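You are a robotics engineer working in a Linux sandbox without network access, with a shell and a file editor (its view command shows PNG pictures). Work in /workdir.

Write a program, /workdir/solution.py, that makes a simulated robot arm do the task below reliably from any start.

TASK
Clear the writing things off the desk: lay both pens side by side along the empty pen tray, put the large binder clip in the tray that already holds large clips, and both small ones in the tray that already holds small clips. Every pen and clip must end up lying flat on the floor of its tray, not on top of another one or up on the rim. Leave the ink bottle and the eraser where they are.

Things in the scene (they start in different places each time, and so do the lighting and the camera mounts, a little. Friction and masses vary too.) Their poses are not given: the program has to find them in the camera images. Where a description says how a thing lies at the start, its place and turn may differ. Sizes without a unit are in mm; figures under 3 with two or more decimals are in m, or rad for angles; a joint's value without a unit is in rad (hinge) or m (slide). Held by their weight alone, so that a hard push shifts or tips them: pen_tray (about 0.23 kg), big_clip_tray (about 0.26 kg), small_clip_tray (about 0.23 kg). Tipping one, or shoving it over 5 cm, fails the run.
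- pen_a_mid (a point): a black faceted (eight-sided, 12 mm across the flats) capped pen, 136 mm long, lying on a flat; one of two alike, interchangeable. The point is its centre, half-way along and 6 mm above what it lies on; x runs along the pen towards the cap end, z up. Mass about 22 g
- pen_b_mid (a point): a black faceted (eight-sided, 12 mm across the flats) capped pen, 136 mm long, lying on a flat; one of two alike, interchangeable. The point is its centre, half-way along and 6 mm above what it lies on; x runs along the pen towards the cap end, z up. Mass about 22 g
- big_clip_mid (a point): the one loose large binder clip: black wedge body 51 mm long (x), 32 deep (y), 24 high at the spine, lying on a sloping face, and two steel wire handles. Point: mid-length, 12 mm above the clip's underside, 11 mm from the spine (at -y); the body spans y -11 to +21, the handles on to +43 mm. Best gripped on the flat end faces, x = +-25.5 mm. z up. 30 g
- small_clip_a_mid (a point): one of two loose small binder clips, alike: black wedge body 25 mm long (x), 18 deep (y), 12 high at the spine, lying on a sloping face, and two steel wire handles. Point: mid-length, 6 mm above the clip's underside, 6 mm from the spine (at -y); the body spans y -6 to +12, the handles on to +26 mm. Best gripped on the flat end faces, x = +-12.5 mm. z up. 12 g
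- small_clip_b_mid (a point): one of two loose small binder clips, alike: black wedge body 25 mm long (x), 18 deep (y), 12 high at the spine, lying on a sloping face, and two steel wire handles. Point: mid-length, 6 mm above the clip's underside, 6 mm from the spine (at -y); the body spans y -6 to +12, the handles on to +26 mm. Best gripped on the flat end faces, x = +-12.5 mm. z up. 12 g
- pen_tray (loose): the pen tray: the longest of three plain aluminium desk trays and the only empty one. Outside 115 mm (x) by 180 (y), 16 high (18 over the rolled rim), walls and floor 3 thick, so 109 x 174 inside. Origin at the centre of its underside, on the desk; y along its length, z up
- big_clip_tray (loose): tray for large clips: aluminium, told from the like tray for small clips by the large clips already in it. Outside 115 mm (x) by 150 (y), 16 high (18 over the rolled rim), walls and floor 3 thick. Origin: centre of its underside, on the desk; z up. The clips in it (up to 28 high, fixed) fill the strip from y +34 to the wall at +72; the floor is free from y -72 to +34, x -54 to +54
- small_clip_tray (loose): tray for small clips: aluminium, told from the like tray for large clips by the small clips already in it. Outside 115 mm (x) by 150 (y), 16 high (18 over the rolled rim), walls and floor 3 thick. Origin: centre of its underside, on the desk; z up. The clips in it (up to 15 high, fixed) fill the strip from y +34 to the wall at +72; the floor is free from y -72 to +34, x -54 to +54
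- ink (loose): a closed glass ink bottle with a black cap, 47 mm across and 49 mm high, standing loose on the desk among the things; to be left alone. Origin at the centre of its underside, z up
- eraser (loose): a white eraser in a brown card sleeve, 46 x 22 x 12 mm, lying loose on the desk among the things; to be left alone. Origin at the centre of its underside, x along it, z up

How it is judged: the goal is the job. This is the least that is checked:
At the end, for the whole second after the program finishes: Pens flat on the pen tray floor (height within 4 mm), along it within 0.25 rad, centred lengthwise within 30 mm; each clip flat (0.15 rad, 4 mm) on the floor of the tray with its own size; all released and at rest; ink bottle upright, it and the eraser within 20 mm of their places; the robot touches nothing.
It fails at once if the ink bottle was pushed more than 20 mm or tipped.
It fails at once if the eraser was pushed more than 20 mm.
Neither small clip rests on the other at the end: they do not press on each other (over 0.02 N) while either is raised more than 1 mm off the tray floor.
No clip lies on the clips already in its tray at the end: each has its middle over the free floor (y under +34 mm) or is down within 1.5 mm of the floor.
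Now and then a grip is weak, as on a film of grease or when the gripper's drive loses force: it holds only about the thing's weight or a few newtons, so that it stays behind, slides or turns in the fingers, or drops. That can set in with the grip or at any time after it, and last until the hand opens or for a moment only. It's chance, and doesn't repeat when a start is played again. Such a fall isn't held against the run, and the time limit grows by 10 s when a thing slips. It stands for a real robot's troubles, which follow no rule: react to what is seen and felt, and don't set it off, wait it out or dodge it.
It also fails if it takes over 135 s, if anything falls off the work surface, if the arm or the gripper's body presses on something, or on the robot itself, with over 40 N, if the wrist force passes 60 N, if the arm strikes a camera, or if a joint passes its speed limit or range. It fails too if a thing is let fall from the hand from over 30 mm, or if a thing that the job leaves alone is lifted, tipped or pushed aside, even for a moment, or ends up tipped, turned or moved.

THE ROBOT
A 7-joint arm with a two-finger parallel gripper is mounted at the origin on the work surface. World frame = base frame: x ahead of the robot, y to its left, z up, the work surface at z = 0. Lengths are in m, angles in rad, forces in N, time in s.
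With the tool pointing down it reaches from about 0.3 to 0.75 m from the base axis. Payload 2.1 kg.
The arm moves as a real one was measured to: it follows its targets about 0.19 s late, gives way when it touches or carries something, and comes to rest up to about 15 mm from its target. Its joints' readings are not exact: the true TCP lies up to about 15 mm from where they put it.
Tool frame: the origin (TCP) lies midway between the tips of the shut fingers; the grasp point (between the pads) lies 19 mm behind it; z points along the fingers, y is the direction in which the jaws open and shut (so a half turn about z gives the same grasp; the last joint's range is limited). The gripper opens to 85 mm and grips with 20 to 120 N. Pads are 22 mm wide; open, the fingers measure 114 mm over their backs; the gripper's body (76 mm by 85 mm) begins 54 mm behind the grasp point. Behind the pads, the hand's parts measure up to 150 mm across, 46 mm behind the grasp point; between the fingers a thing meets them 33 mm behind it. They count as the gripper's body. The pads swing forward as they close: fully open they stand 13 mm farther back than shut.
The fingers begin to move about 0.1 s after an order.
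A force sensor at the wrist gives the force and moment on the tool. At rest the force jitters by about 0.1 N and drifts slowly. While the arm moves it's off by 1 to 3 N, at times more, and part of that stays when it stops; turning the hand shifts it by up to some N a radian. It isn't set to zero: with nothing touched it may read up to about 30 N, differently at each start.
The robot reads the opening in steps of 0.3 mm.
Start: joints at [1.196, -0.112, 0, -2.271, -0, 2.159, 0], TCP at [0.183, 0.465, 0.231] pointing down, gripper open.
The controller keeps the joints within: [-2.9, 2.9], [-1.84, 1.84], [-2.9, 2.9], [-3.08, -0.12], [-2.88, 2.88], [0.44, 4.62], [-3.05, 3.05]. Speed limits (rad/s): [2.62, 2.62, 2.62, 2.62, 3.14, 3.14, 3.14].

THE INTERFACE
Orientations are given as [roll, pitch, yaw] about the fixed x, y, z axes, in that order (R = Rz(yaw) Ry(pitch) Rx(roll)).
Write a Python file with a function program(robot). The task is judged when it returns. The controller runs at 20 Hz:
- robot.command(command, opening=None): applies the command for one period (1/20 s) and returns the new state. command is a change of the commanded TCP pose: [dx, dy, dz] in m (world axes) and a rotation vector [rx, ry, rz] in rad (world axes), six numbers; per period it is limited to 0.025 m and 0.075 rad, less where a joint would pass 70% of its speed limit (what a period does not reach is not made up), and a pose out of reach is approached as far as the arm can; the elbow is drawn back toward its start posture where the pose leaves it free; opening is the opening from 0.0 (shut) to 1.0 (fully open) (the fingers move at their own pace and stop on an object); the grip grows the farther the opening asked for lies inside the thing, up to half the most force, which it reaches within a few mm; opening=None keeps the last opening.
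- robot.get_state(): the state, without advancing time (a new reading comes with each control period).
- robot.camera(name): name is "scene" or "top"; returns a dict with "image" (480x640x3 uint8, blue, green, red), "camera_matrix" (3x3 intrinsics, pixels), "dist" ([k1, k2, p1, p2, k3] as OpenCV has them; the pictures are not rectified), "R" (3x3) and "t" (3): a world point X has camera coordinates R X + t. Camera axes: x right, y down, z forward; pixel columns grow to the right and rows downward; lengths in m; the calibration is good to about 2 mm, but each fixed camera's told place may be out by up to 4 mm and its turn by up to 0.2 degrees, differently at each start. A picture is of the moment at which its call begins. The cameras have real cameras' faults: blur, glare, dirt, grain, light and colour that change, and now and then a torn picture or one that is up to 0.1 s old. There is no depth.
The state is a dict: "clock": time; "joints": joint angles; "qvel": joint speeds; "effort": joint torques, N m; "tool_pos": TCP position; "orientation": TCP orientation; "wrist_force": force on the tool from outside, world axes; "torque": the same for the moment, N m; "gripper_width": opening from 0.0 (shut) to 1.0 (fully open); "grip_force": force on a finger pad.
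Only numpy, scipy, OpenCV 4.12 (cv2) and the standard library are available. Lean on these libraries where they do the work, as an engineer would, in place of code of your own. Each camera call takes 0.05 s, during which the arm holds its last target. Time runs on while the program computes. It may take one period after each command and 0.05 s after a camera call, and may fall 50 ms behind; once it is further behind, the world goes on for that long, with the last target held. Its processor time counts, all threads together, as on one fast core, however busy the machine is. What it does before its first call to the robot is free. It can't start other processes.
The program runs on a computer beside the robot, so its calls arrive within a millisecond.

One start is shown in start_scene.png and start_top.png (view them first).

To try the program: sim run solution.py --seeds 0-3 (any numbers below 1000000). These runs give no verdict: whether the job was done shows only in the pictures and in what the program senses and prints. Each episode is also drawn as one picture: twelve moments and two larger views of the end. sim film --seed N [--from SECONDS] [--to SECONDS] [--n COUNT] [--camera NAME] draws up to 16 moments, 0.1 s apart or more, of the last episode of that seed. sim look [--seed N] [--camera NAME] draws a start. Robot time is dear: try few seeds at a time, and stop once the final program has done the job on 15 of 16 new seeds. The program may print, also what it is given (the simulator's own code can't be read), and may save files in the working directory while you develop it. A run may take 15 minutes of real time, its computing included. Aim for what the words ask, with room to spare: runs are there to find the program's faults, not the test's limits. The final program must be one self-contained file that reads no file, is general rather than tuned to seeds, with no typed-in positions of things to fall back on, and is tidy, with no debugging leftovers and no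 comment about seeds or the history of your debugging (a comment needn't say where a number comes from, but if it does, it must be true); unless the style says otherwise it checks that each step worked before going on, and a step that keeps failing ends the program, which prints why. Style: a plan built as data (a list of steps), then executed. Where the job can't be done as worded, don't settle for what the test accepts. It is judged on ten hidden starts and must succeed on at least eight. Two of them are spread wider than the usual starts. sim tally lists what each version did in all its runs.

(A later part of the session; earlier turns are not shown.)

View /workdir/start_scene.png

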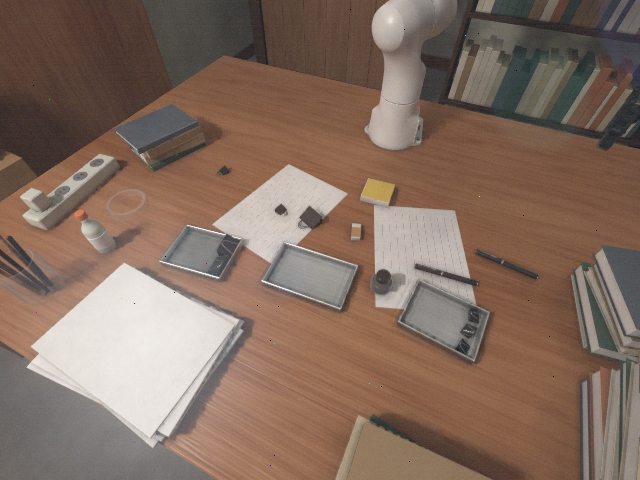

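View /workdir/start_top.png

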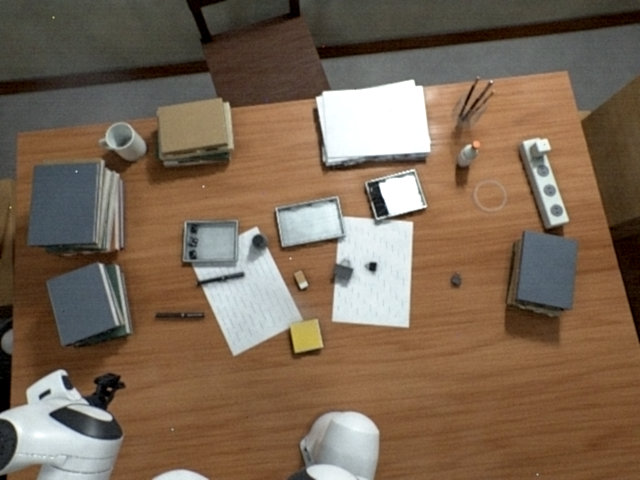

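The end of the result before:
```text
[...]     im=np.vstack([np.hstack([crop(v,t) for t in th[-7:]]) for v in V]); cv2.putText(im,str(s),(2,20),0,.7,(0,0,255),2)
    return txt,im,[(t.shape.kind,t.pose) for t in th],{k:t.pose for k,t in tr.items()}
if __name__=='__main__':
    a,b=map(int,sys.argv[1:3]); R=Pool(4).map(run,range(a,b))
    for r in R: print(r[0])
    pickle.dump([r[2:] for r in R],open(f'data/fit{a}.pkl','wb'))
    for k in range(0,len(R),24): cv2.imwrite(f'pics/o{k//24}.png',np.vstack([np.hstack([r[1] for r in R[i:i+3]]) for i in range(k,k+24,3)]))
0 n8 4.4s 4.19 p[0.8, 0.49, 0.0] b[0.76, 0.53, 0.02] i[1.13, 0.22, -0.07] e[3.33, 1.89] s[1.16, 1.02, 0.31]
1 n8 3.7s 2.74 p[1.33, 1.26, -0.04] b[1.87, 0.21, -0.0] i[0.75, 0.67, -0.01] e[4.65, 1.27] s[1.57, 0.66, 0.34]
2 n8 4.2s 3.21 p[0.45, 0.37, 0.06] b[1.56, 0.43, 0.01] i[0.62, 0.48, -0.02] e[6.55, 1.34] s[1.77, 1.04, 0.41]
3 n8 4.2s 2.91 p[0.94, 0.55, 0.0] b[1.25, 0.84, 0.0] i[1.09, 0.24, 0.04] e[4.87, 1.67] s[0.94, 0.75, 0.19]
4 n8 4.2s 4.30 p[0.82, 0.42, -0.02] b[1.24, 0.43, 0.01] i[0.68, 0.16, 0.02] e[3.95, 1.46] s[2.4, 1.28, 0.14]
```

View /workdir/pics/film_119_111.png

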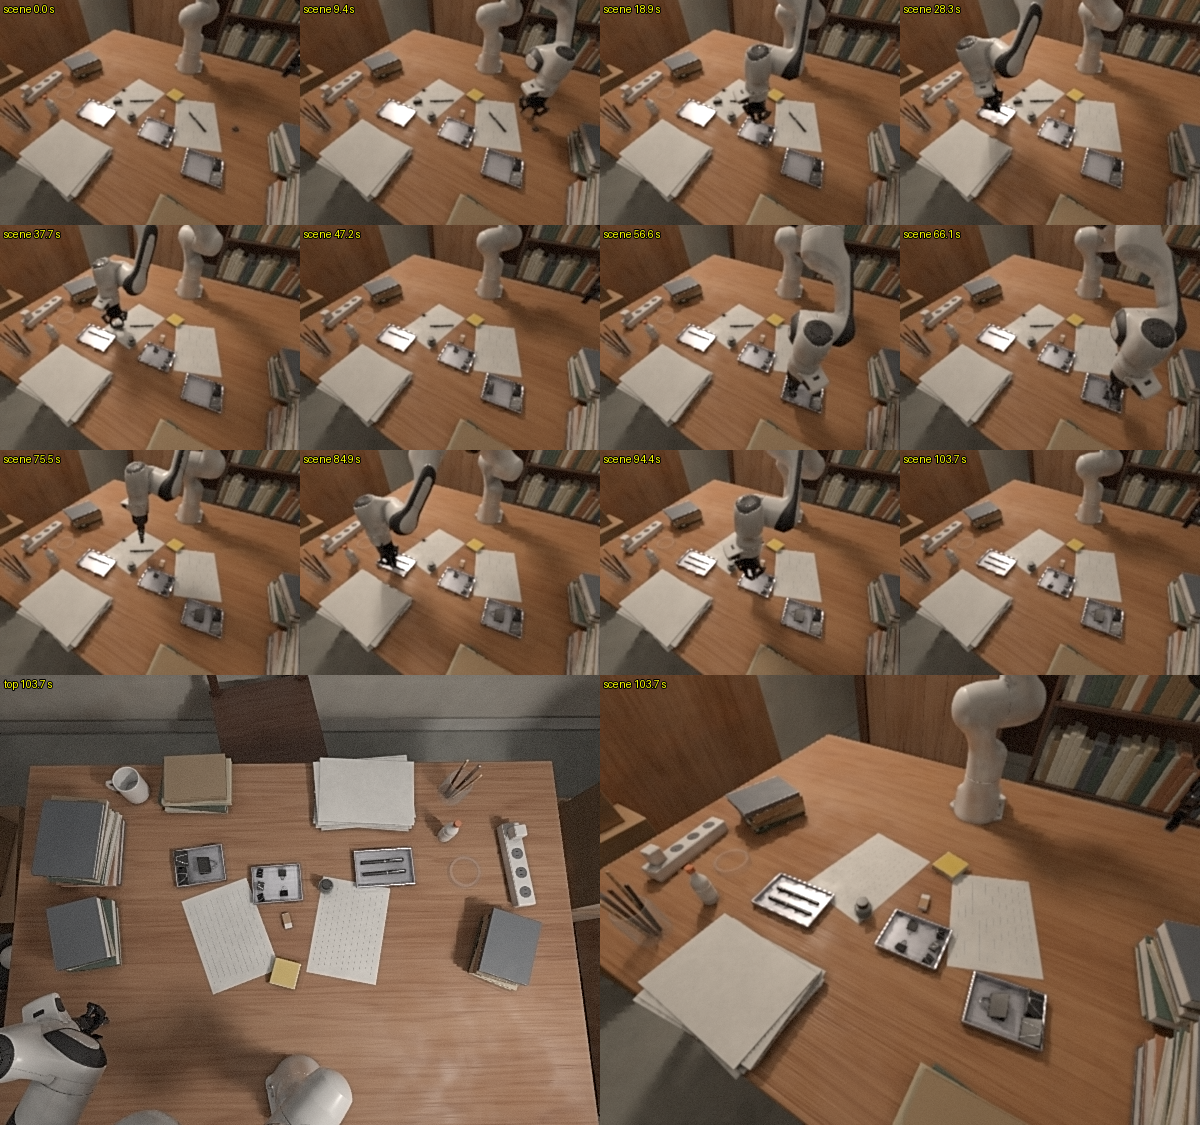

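```bash
cd /workdir; python3 - <<'E'
import pickle,numpy as np
a=pickle.load(open('data/fit0_old.pkl','rb'));b=pickle.load(open('data/fit0.pkl','rb'))
for s,(x,y) in enumerate(zip(a,b)):
    for k,p in y[0]:
        d=min([np.linalg.norm(p[:2]-q[:2]) for kk,q in x[0] if kk==k] or [9])
        if d>.003: print(s,k,round(d*1e3))
E
sim run solution.py --seeds 200-203 | tee data/final_200.txt
```

```text
seed 200: ran (75.01 s, 5.51 s of it while the program computed)
  peaks (forces smoothed over 0.04 s; joint_speed as a share of its limit): {'wrist_N': 10.97, 'joint_speed': 0.63}
  printed:
      0.0 s  survey
      4.9 s  calibrate
     10.7 s  pick small clip
     16.1 s  place small clip
     22.2 s  pick pen
     28.1 s  place pen
     33.8 s  pick pen
     39.4 s  place pen
     44.9 s  pick small clip
     50.7 s  place small clip
     57.0 s  pick big clip
     63.2 s  place big clip
     69.1 s  inspect
    Done: both pens and all three clips were seen in their trays.
seed 201: ran (75.73 s, 5.58 s of it while the program computed)
  peaks (forces smoothed over 0.04 s; joint_speed as a share of its limit): {'wrist_N': 9.63, 'joint_speed': 0.48}
  printed:
      0.0 s  survey
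      4.8 s  calibrate
     10.2 s  pick small clip
     15.3 s  place small clip
     20.6 s  pick small clip
     26.9 s  place small clip
     32.5 s  pick pen
     39.1 s  place pen
     45.5 s  pick pen
     52.8 s  place pen
     57.9 s  pick big clip
     64.1 s  place big clip
     69.6 s  inspect
    Done: both pens and all three clips were seen in their trays.
seed 202: ran (74.49 s, 5.09 s of it while the program computed)
  peaks (forces smoothed over 0.04 s; joint_speed as a share of its limit): {'wrist_N': 11.14, 'joint_speed': 0.61}
  printed:
      0.0 s  survey
      4.4 s  calibrate
      9.9 s  pick pen
     15.2 s  place pen
     21.0 s  pick pen
     26.9 s  place pen
     32.7 s  pick small clip
     38.7 s  place small clip
     45.3 s  pick big clip
     50.4 s  place big clip
     57.5 s  pick small clip
     63.4 s  place small clip
     69.9 s  inspect
    Done: both pens and all three clips were seen in their trays.
seed 203: ran (76.5 s, 5.6 s of it while the program computed)
  peaks (forces smoothed over 0.04 s; joint_speed as a share of its limit): {'wrist_N': 11.14, 'joint_speed': 0.63}
  printed:
      0.0 s  survey
      4.9 s  calibrate
     10.4 s  pick small clip
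     17.2 s  place small clip
     23.9 s  pick pen
     29.6 s  place pen
     35.4 s  pick big clip
     41.3 s  place big clip
     47.5 s  pick pen
     53.2 s  place pen
     58.5 s  pick small clip
     64.7 s  place small clip
     71.8 s  inspect
    Done: both pens and all three clips were seen in their trays.
seed 200 drawn, picture: /workdir/pics/film_124_200.png
seed 201 drawn, picture: /workdir/pics/film_124_201.png
seed 202 drawn, picture: /workdir/pics/film_124_202.png
seed 203 drawn, picture: /workdir/pics/film_124_203.png
4 run
```

```bash
cd /workdir; cat > ends.py <<'E'
import cv2,glob,sys,os,numpy as np
rows=[]
for s in range(int(sys.argv[1]),int(sys.argv[2])+1):
    im=cv2.imread(max(glob.glob(f'pics/film_*_{s}.png'),key=os.path.getmtime))
    a=cv2.resize(im[800:1010,130:470],None,fx=2.2,fy=2.2,interpolation=cv2.INTER_CUBIC)
    b=cv2.resize(im[820:1080,710:1110],(710,a.shape[0]),interpolation=cv2.INTER_CUBIC)
    r=np.hstack([a,b]); cv2.putText(r,str(s),(5,30),0,1,(0,255,255),2); rows.append(r)
cv2.imwrite('pics/ends.png',np.vstack(rows))
E
python3 ends.py 200 203
```

View /workdir/pics/ends.png

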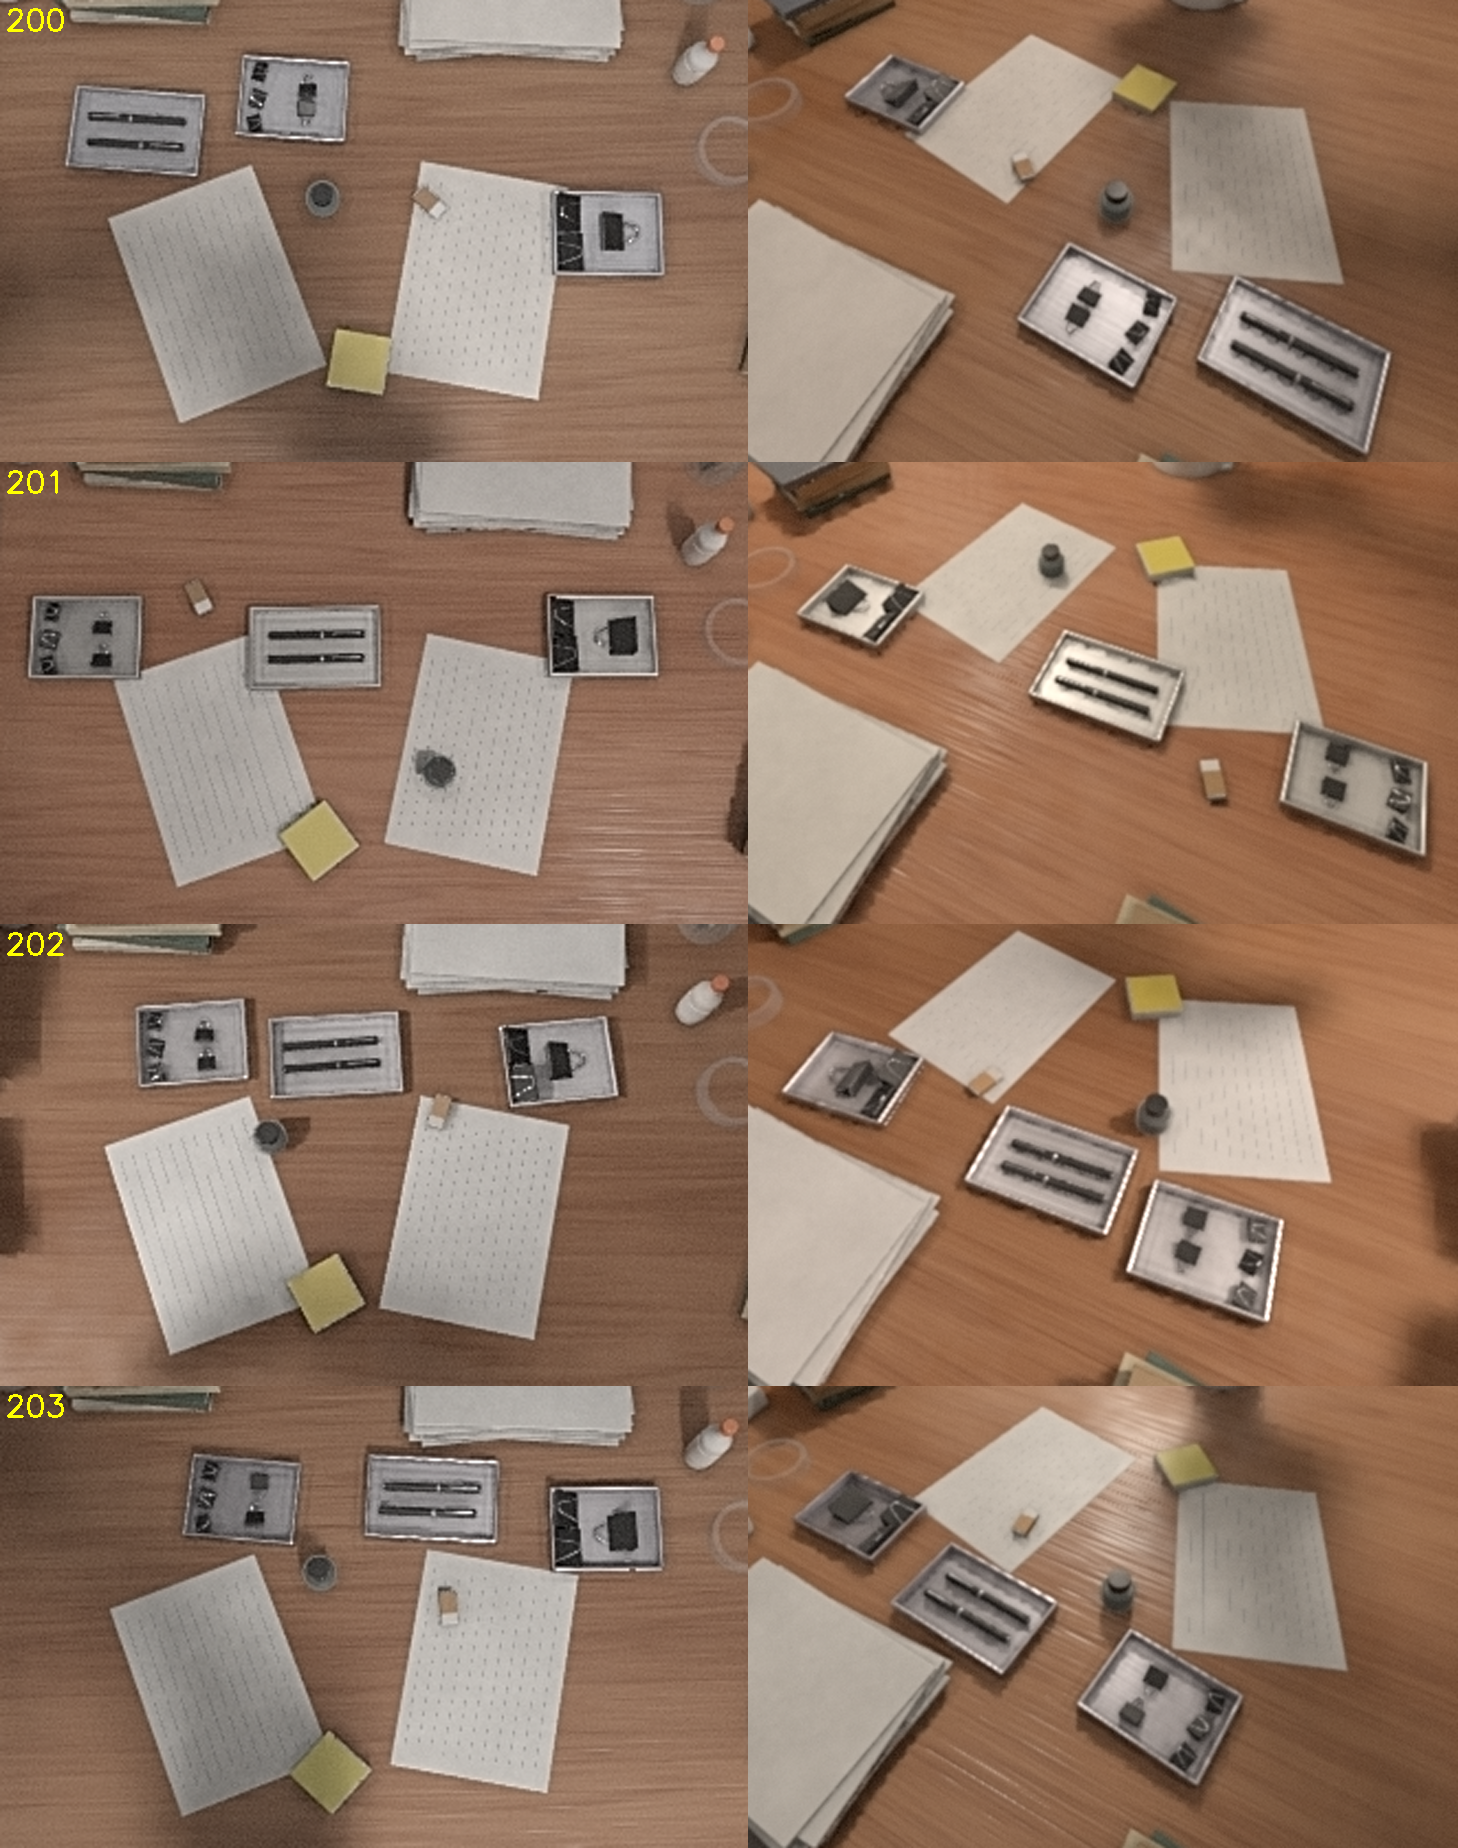

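```bash
cd /workdir; sim run solution.py --seeds 204-207 | tee data/final_204.txt | grep -v drawn; python3 ends.py 204 207
```

View /workdir/pics/ends.png

```text
seed 204: ran (76.24 s, 5.44 s of it while the program computed)
  peaks (forces smoothed over 0.04 s; joint_speed as a share of its limit): {'wrist_N': 11.09, 'joint_speed': 0.59}
  printed:
      0.0 s  survey
      4.7 s  calibrate
     10.6 s  pick pen
     16.0 s  place pen
     22.1 s  pick pen
     27.8 s  place pen
     34.0 s  pick big clip
     41.1 s  place big clip
     47.2 s  pick small clip
     53.0 s  place small clip
     58.7 s  pick small clip
     64.3 s  place small clip
     70.1 s  inspect
    Done: both pens and all three clips were seen in their trays.
seed 205: ran (74.06 s, 4.51 s of it while the program computed)
  peaks (forces smoothed over 0.04 s; joint_speed as a share of its limit): {'wrist_N': 11.7, 'joint_speed': 0.5}
  printed:
      0.0 s  survey
      3.8 s  calibrate
      9.7 s  pick pen
     15.2 s  place pen
     22.6 s  pick big clip
     27.8 s  place big clip
     33.3 s  pick small clip
     39.6 s  place small clip
     45.1 s  pick small clip
     50.5 s  place small clip
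     56.4 s  pick pen
     62.1 s  place pen
     68.1 s  inspect
    Done: both pens and all three clips were seen in their trays.
seed 206: ran (74.39 s, 4.24 s of it while the program computed)
  peaks (forces smoothed over 0.04 s; joint_speed as a share of its limit): {'wrist_N': 11.91, 'joint_speed': 0.41}
  printed:
      0.0 s  survey
      3.8 s  calibrate
      9.2 s  pick small clip
     14.3 s  place small clip
     21.1 s  pick big clip
     26.4 s  place big clip
     32.0 s  pick pen
     37.5 s  place pen
     43.0 s  pick small clip
     48.5 s  place small clip
     55.8 s  pick pen
     61.9 s  place pen
     68.7 s  inspect
    Done: both pens and all three clips were seen in their trays.
seed 207: ran (89.93 s, 6.08 s of it while the program computed)
  peaks (forces smoothed over 0.04 s; joint_speed as a share of its limit): {'wrist_N': 11.21, 'joint_speed': 0.57}
  printed:
      0.0 s  survey
      4.7 s  calibrate
      9.9 s  pick big clip
     15.4 s  place big clip
     22.0 s  pick small clip
     27.5 s  place small clip
     34.5 s  pick pen
     40.3 s  place pen
     48.4 s  pick small clip
     54.6 s  place small clip
     60.6 s  pick pen
             pick pen failed: it slipped out of the fingers
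     66.5 s  let_go
     67.3 s  inspect
     71.7 s  pick pen
     78.6 s  place pen
     84.0 s  inspect
    Done: both pens and all three clips were seen in their trays.
4 run
```

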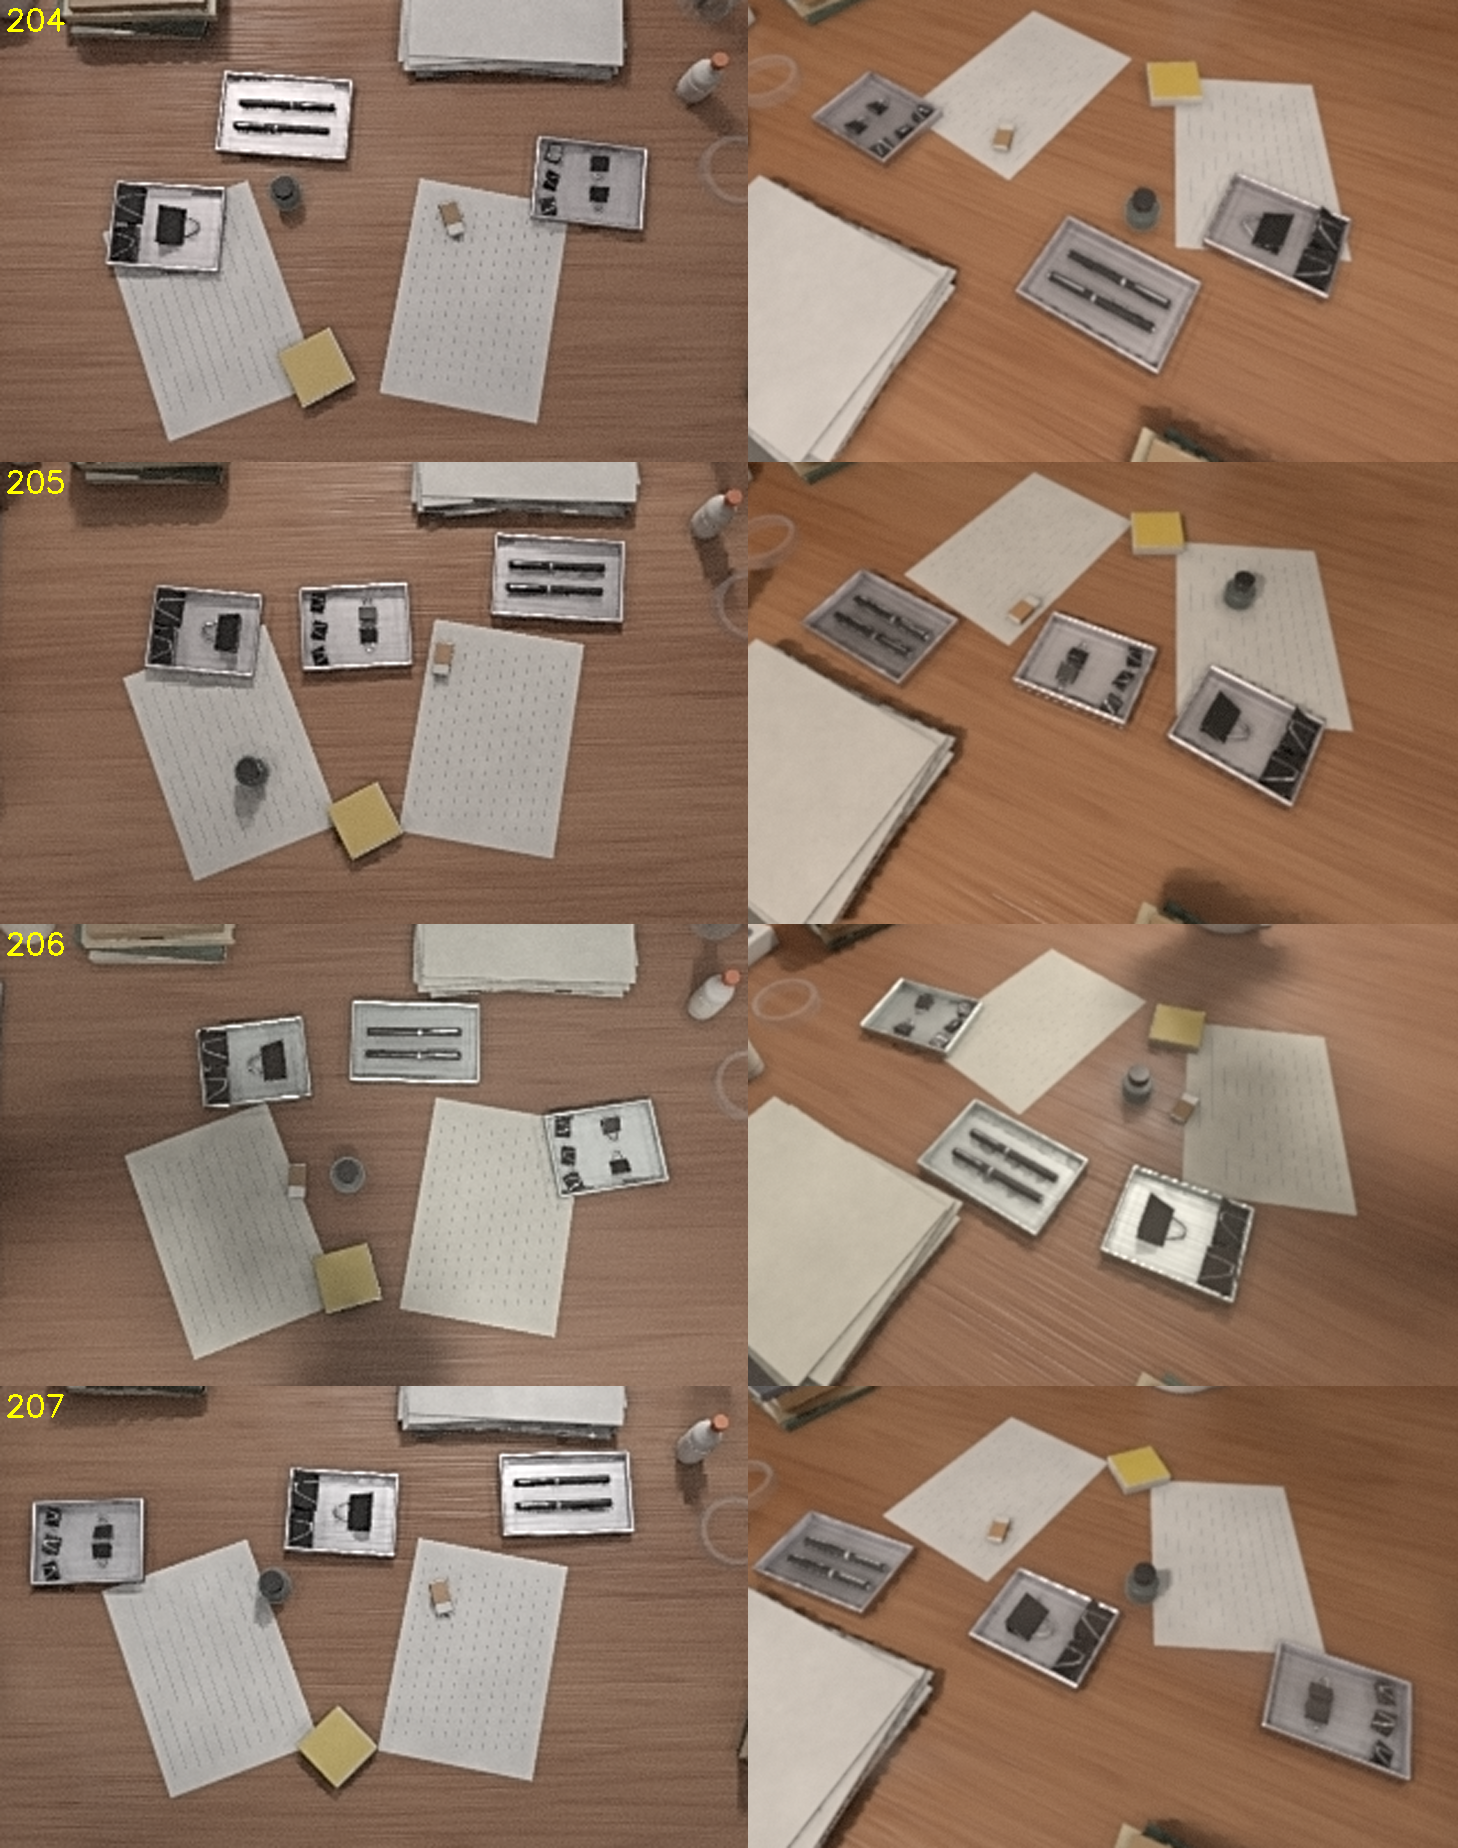

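```bash
cd /workdir; sim run solution.py --seeds 208-211 | tee data/final_208.txt | grep -v drawn; python3 ends.py 208 211
```

View /workdir/pics/ends.png

```text
seed 208: ran (73.5 s, 4.85 s of it while the program computed)
  peaks (forces smoothed over 0.04 s; joint_speed as a share of its limit): {'wrist_N': 10.13, 'joint_speed': 0.63}
  printed:
      0.0 s  survey
      4.4 s  calibrate
      9.8 s  pick pen
     14.8 s  place pen
     20.6 s  pick small clip
     25.4 s  place small clip
     32.3 s  pick small clip
     38.1 s  place small clip
     43.2 s  pick pen
     49.0 s  place pen
     54.7 s  pick big clip
     62.2 s  place big clip
     67.9 s  inspect
    Done: both pens and all three clips were seen in their trays.
seed 209: ran (104.52 s, 7.83 s of it while the program computed)
  peaks (forces smoothed over 0.04 s; joint_speed as a share of its limit): {'wrist_N': 16.12, 'joint_speed': 0.62}
  printed:
      0.0 s  survey
      4.5 s  calibrate
      9.8 s  pick small clip
     15.1 s  place small clip
     20.6 s  pick big clip
     25.8 s  place big clip
     31.7 s  pick pen
     36.5 s  place pen
     41.2 s  pick small clip
     47.4 s  place small clip
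     53.9 s  pick pen
             pick pen failed: the fingers closed to 1 mm, not 12 mm
     59.5 s  let_go
     60.4 s  inspect
     65.0 s  pick pen
             pick pen failed: the fingers closed to 1 mm, not 12 mm
     73.2 s  let_go
     74.0 s  inspect
     79.0 s  pick pen
             pick pen failed: the fingers closed to 1 mm, not 12 mm
     90.0 s  let_go
     91.0 s  inspect
     96.0 s  pick pen
             pick pen failed: the fingers closed to 1 mm, not 12 mm
    Giving up: pick pen failed 4 times.
seed 210: ran (71.92 s, 5.57 s of it while the program computed)
  peaks (forces smoothed over 0.04 s; joint_speed as a share of its limit): {'wrist_N': 11.19, 'joint_speed': 0.57}
  printed:
      0.0 s  survey
      4.8 s  calibrate
     10.2 s  pick pen
     15.7 s  place pen
     22.0 s  pick pen
     27.8 s  place pen
     32.8 s  pick small clip
     38.4 s  place small clip
     44.2 s  pick small clip
     49.8 s  place small clip
     55.3 s  pick big clip
     61.6 s  place big clip
     67.8 s  inspect
    Done: both pens and all three clips were seen in their trays.
seed 211: ran (71.98 s, 5.28 s of it while the program computed)
  peaks (forces smoothed over 0.04 s; joint_speed as a share of its limit): {'wrist_N': 9.43, 'joint_speed': 0.6}
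  printed:
      0.0 s  survey
      4.5 s  calibrate
     10.2 s  pick small clip
     15.2 s  place small clip
     20.7 s  pick pen
     26.3 s  place pen
     32.1 s  pick big clip
     37.1 s  place big clip
     42.7 s  pick small clip
     48.0 s  place small clip
     53.9 s  pick pen
     59.5 s  place pen
     66.3 s  inspect
    Done: both pens and all three clips were seen in their trays.
4 run
```

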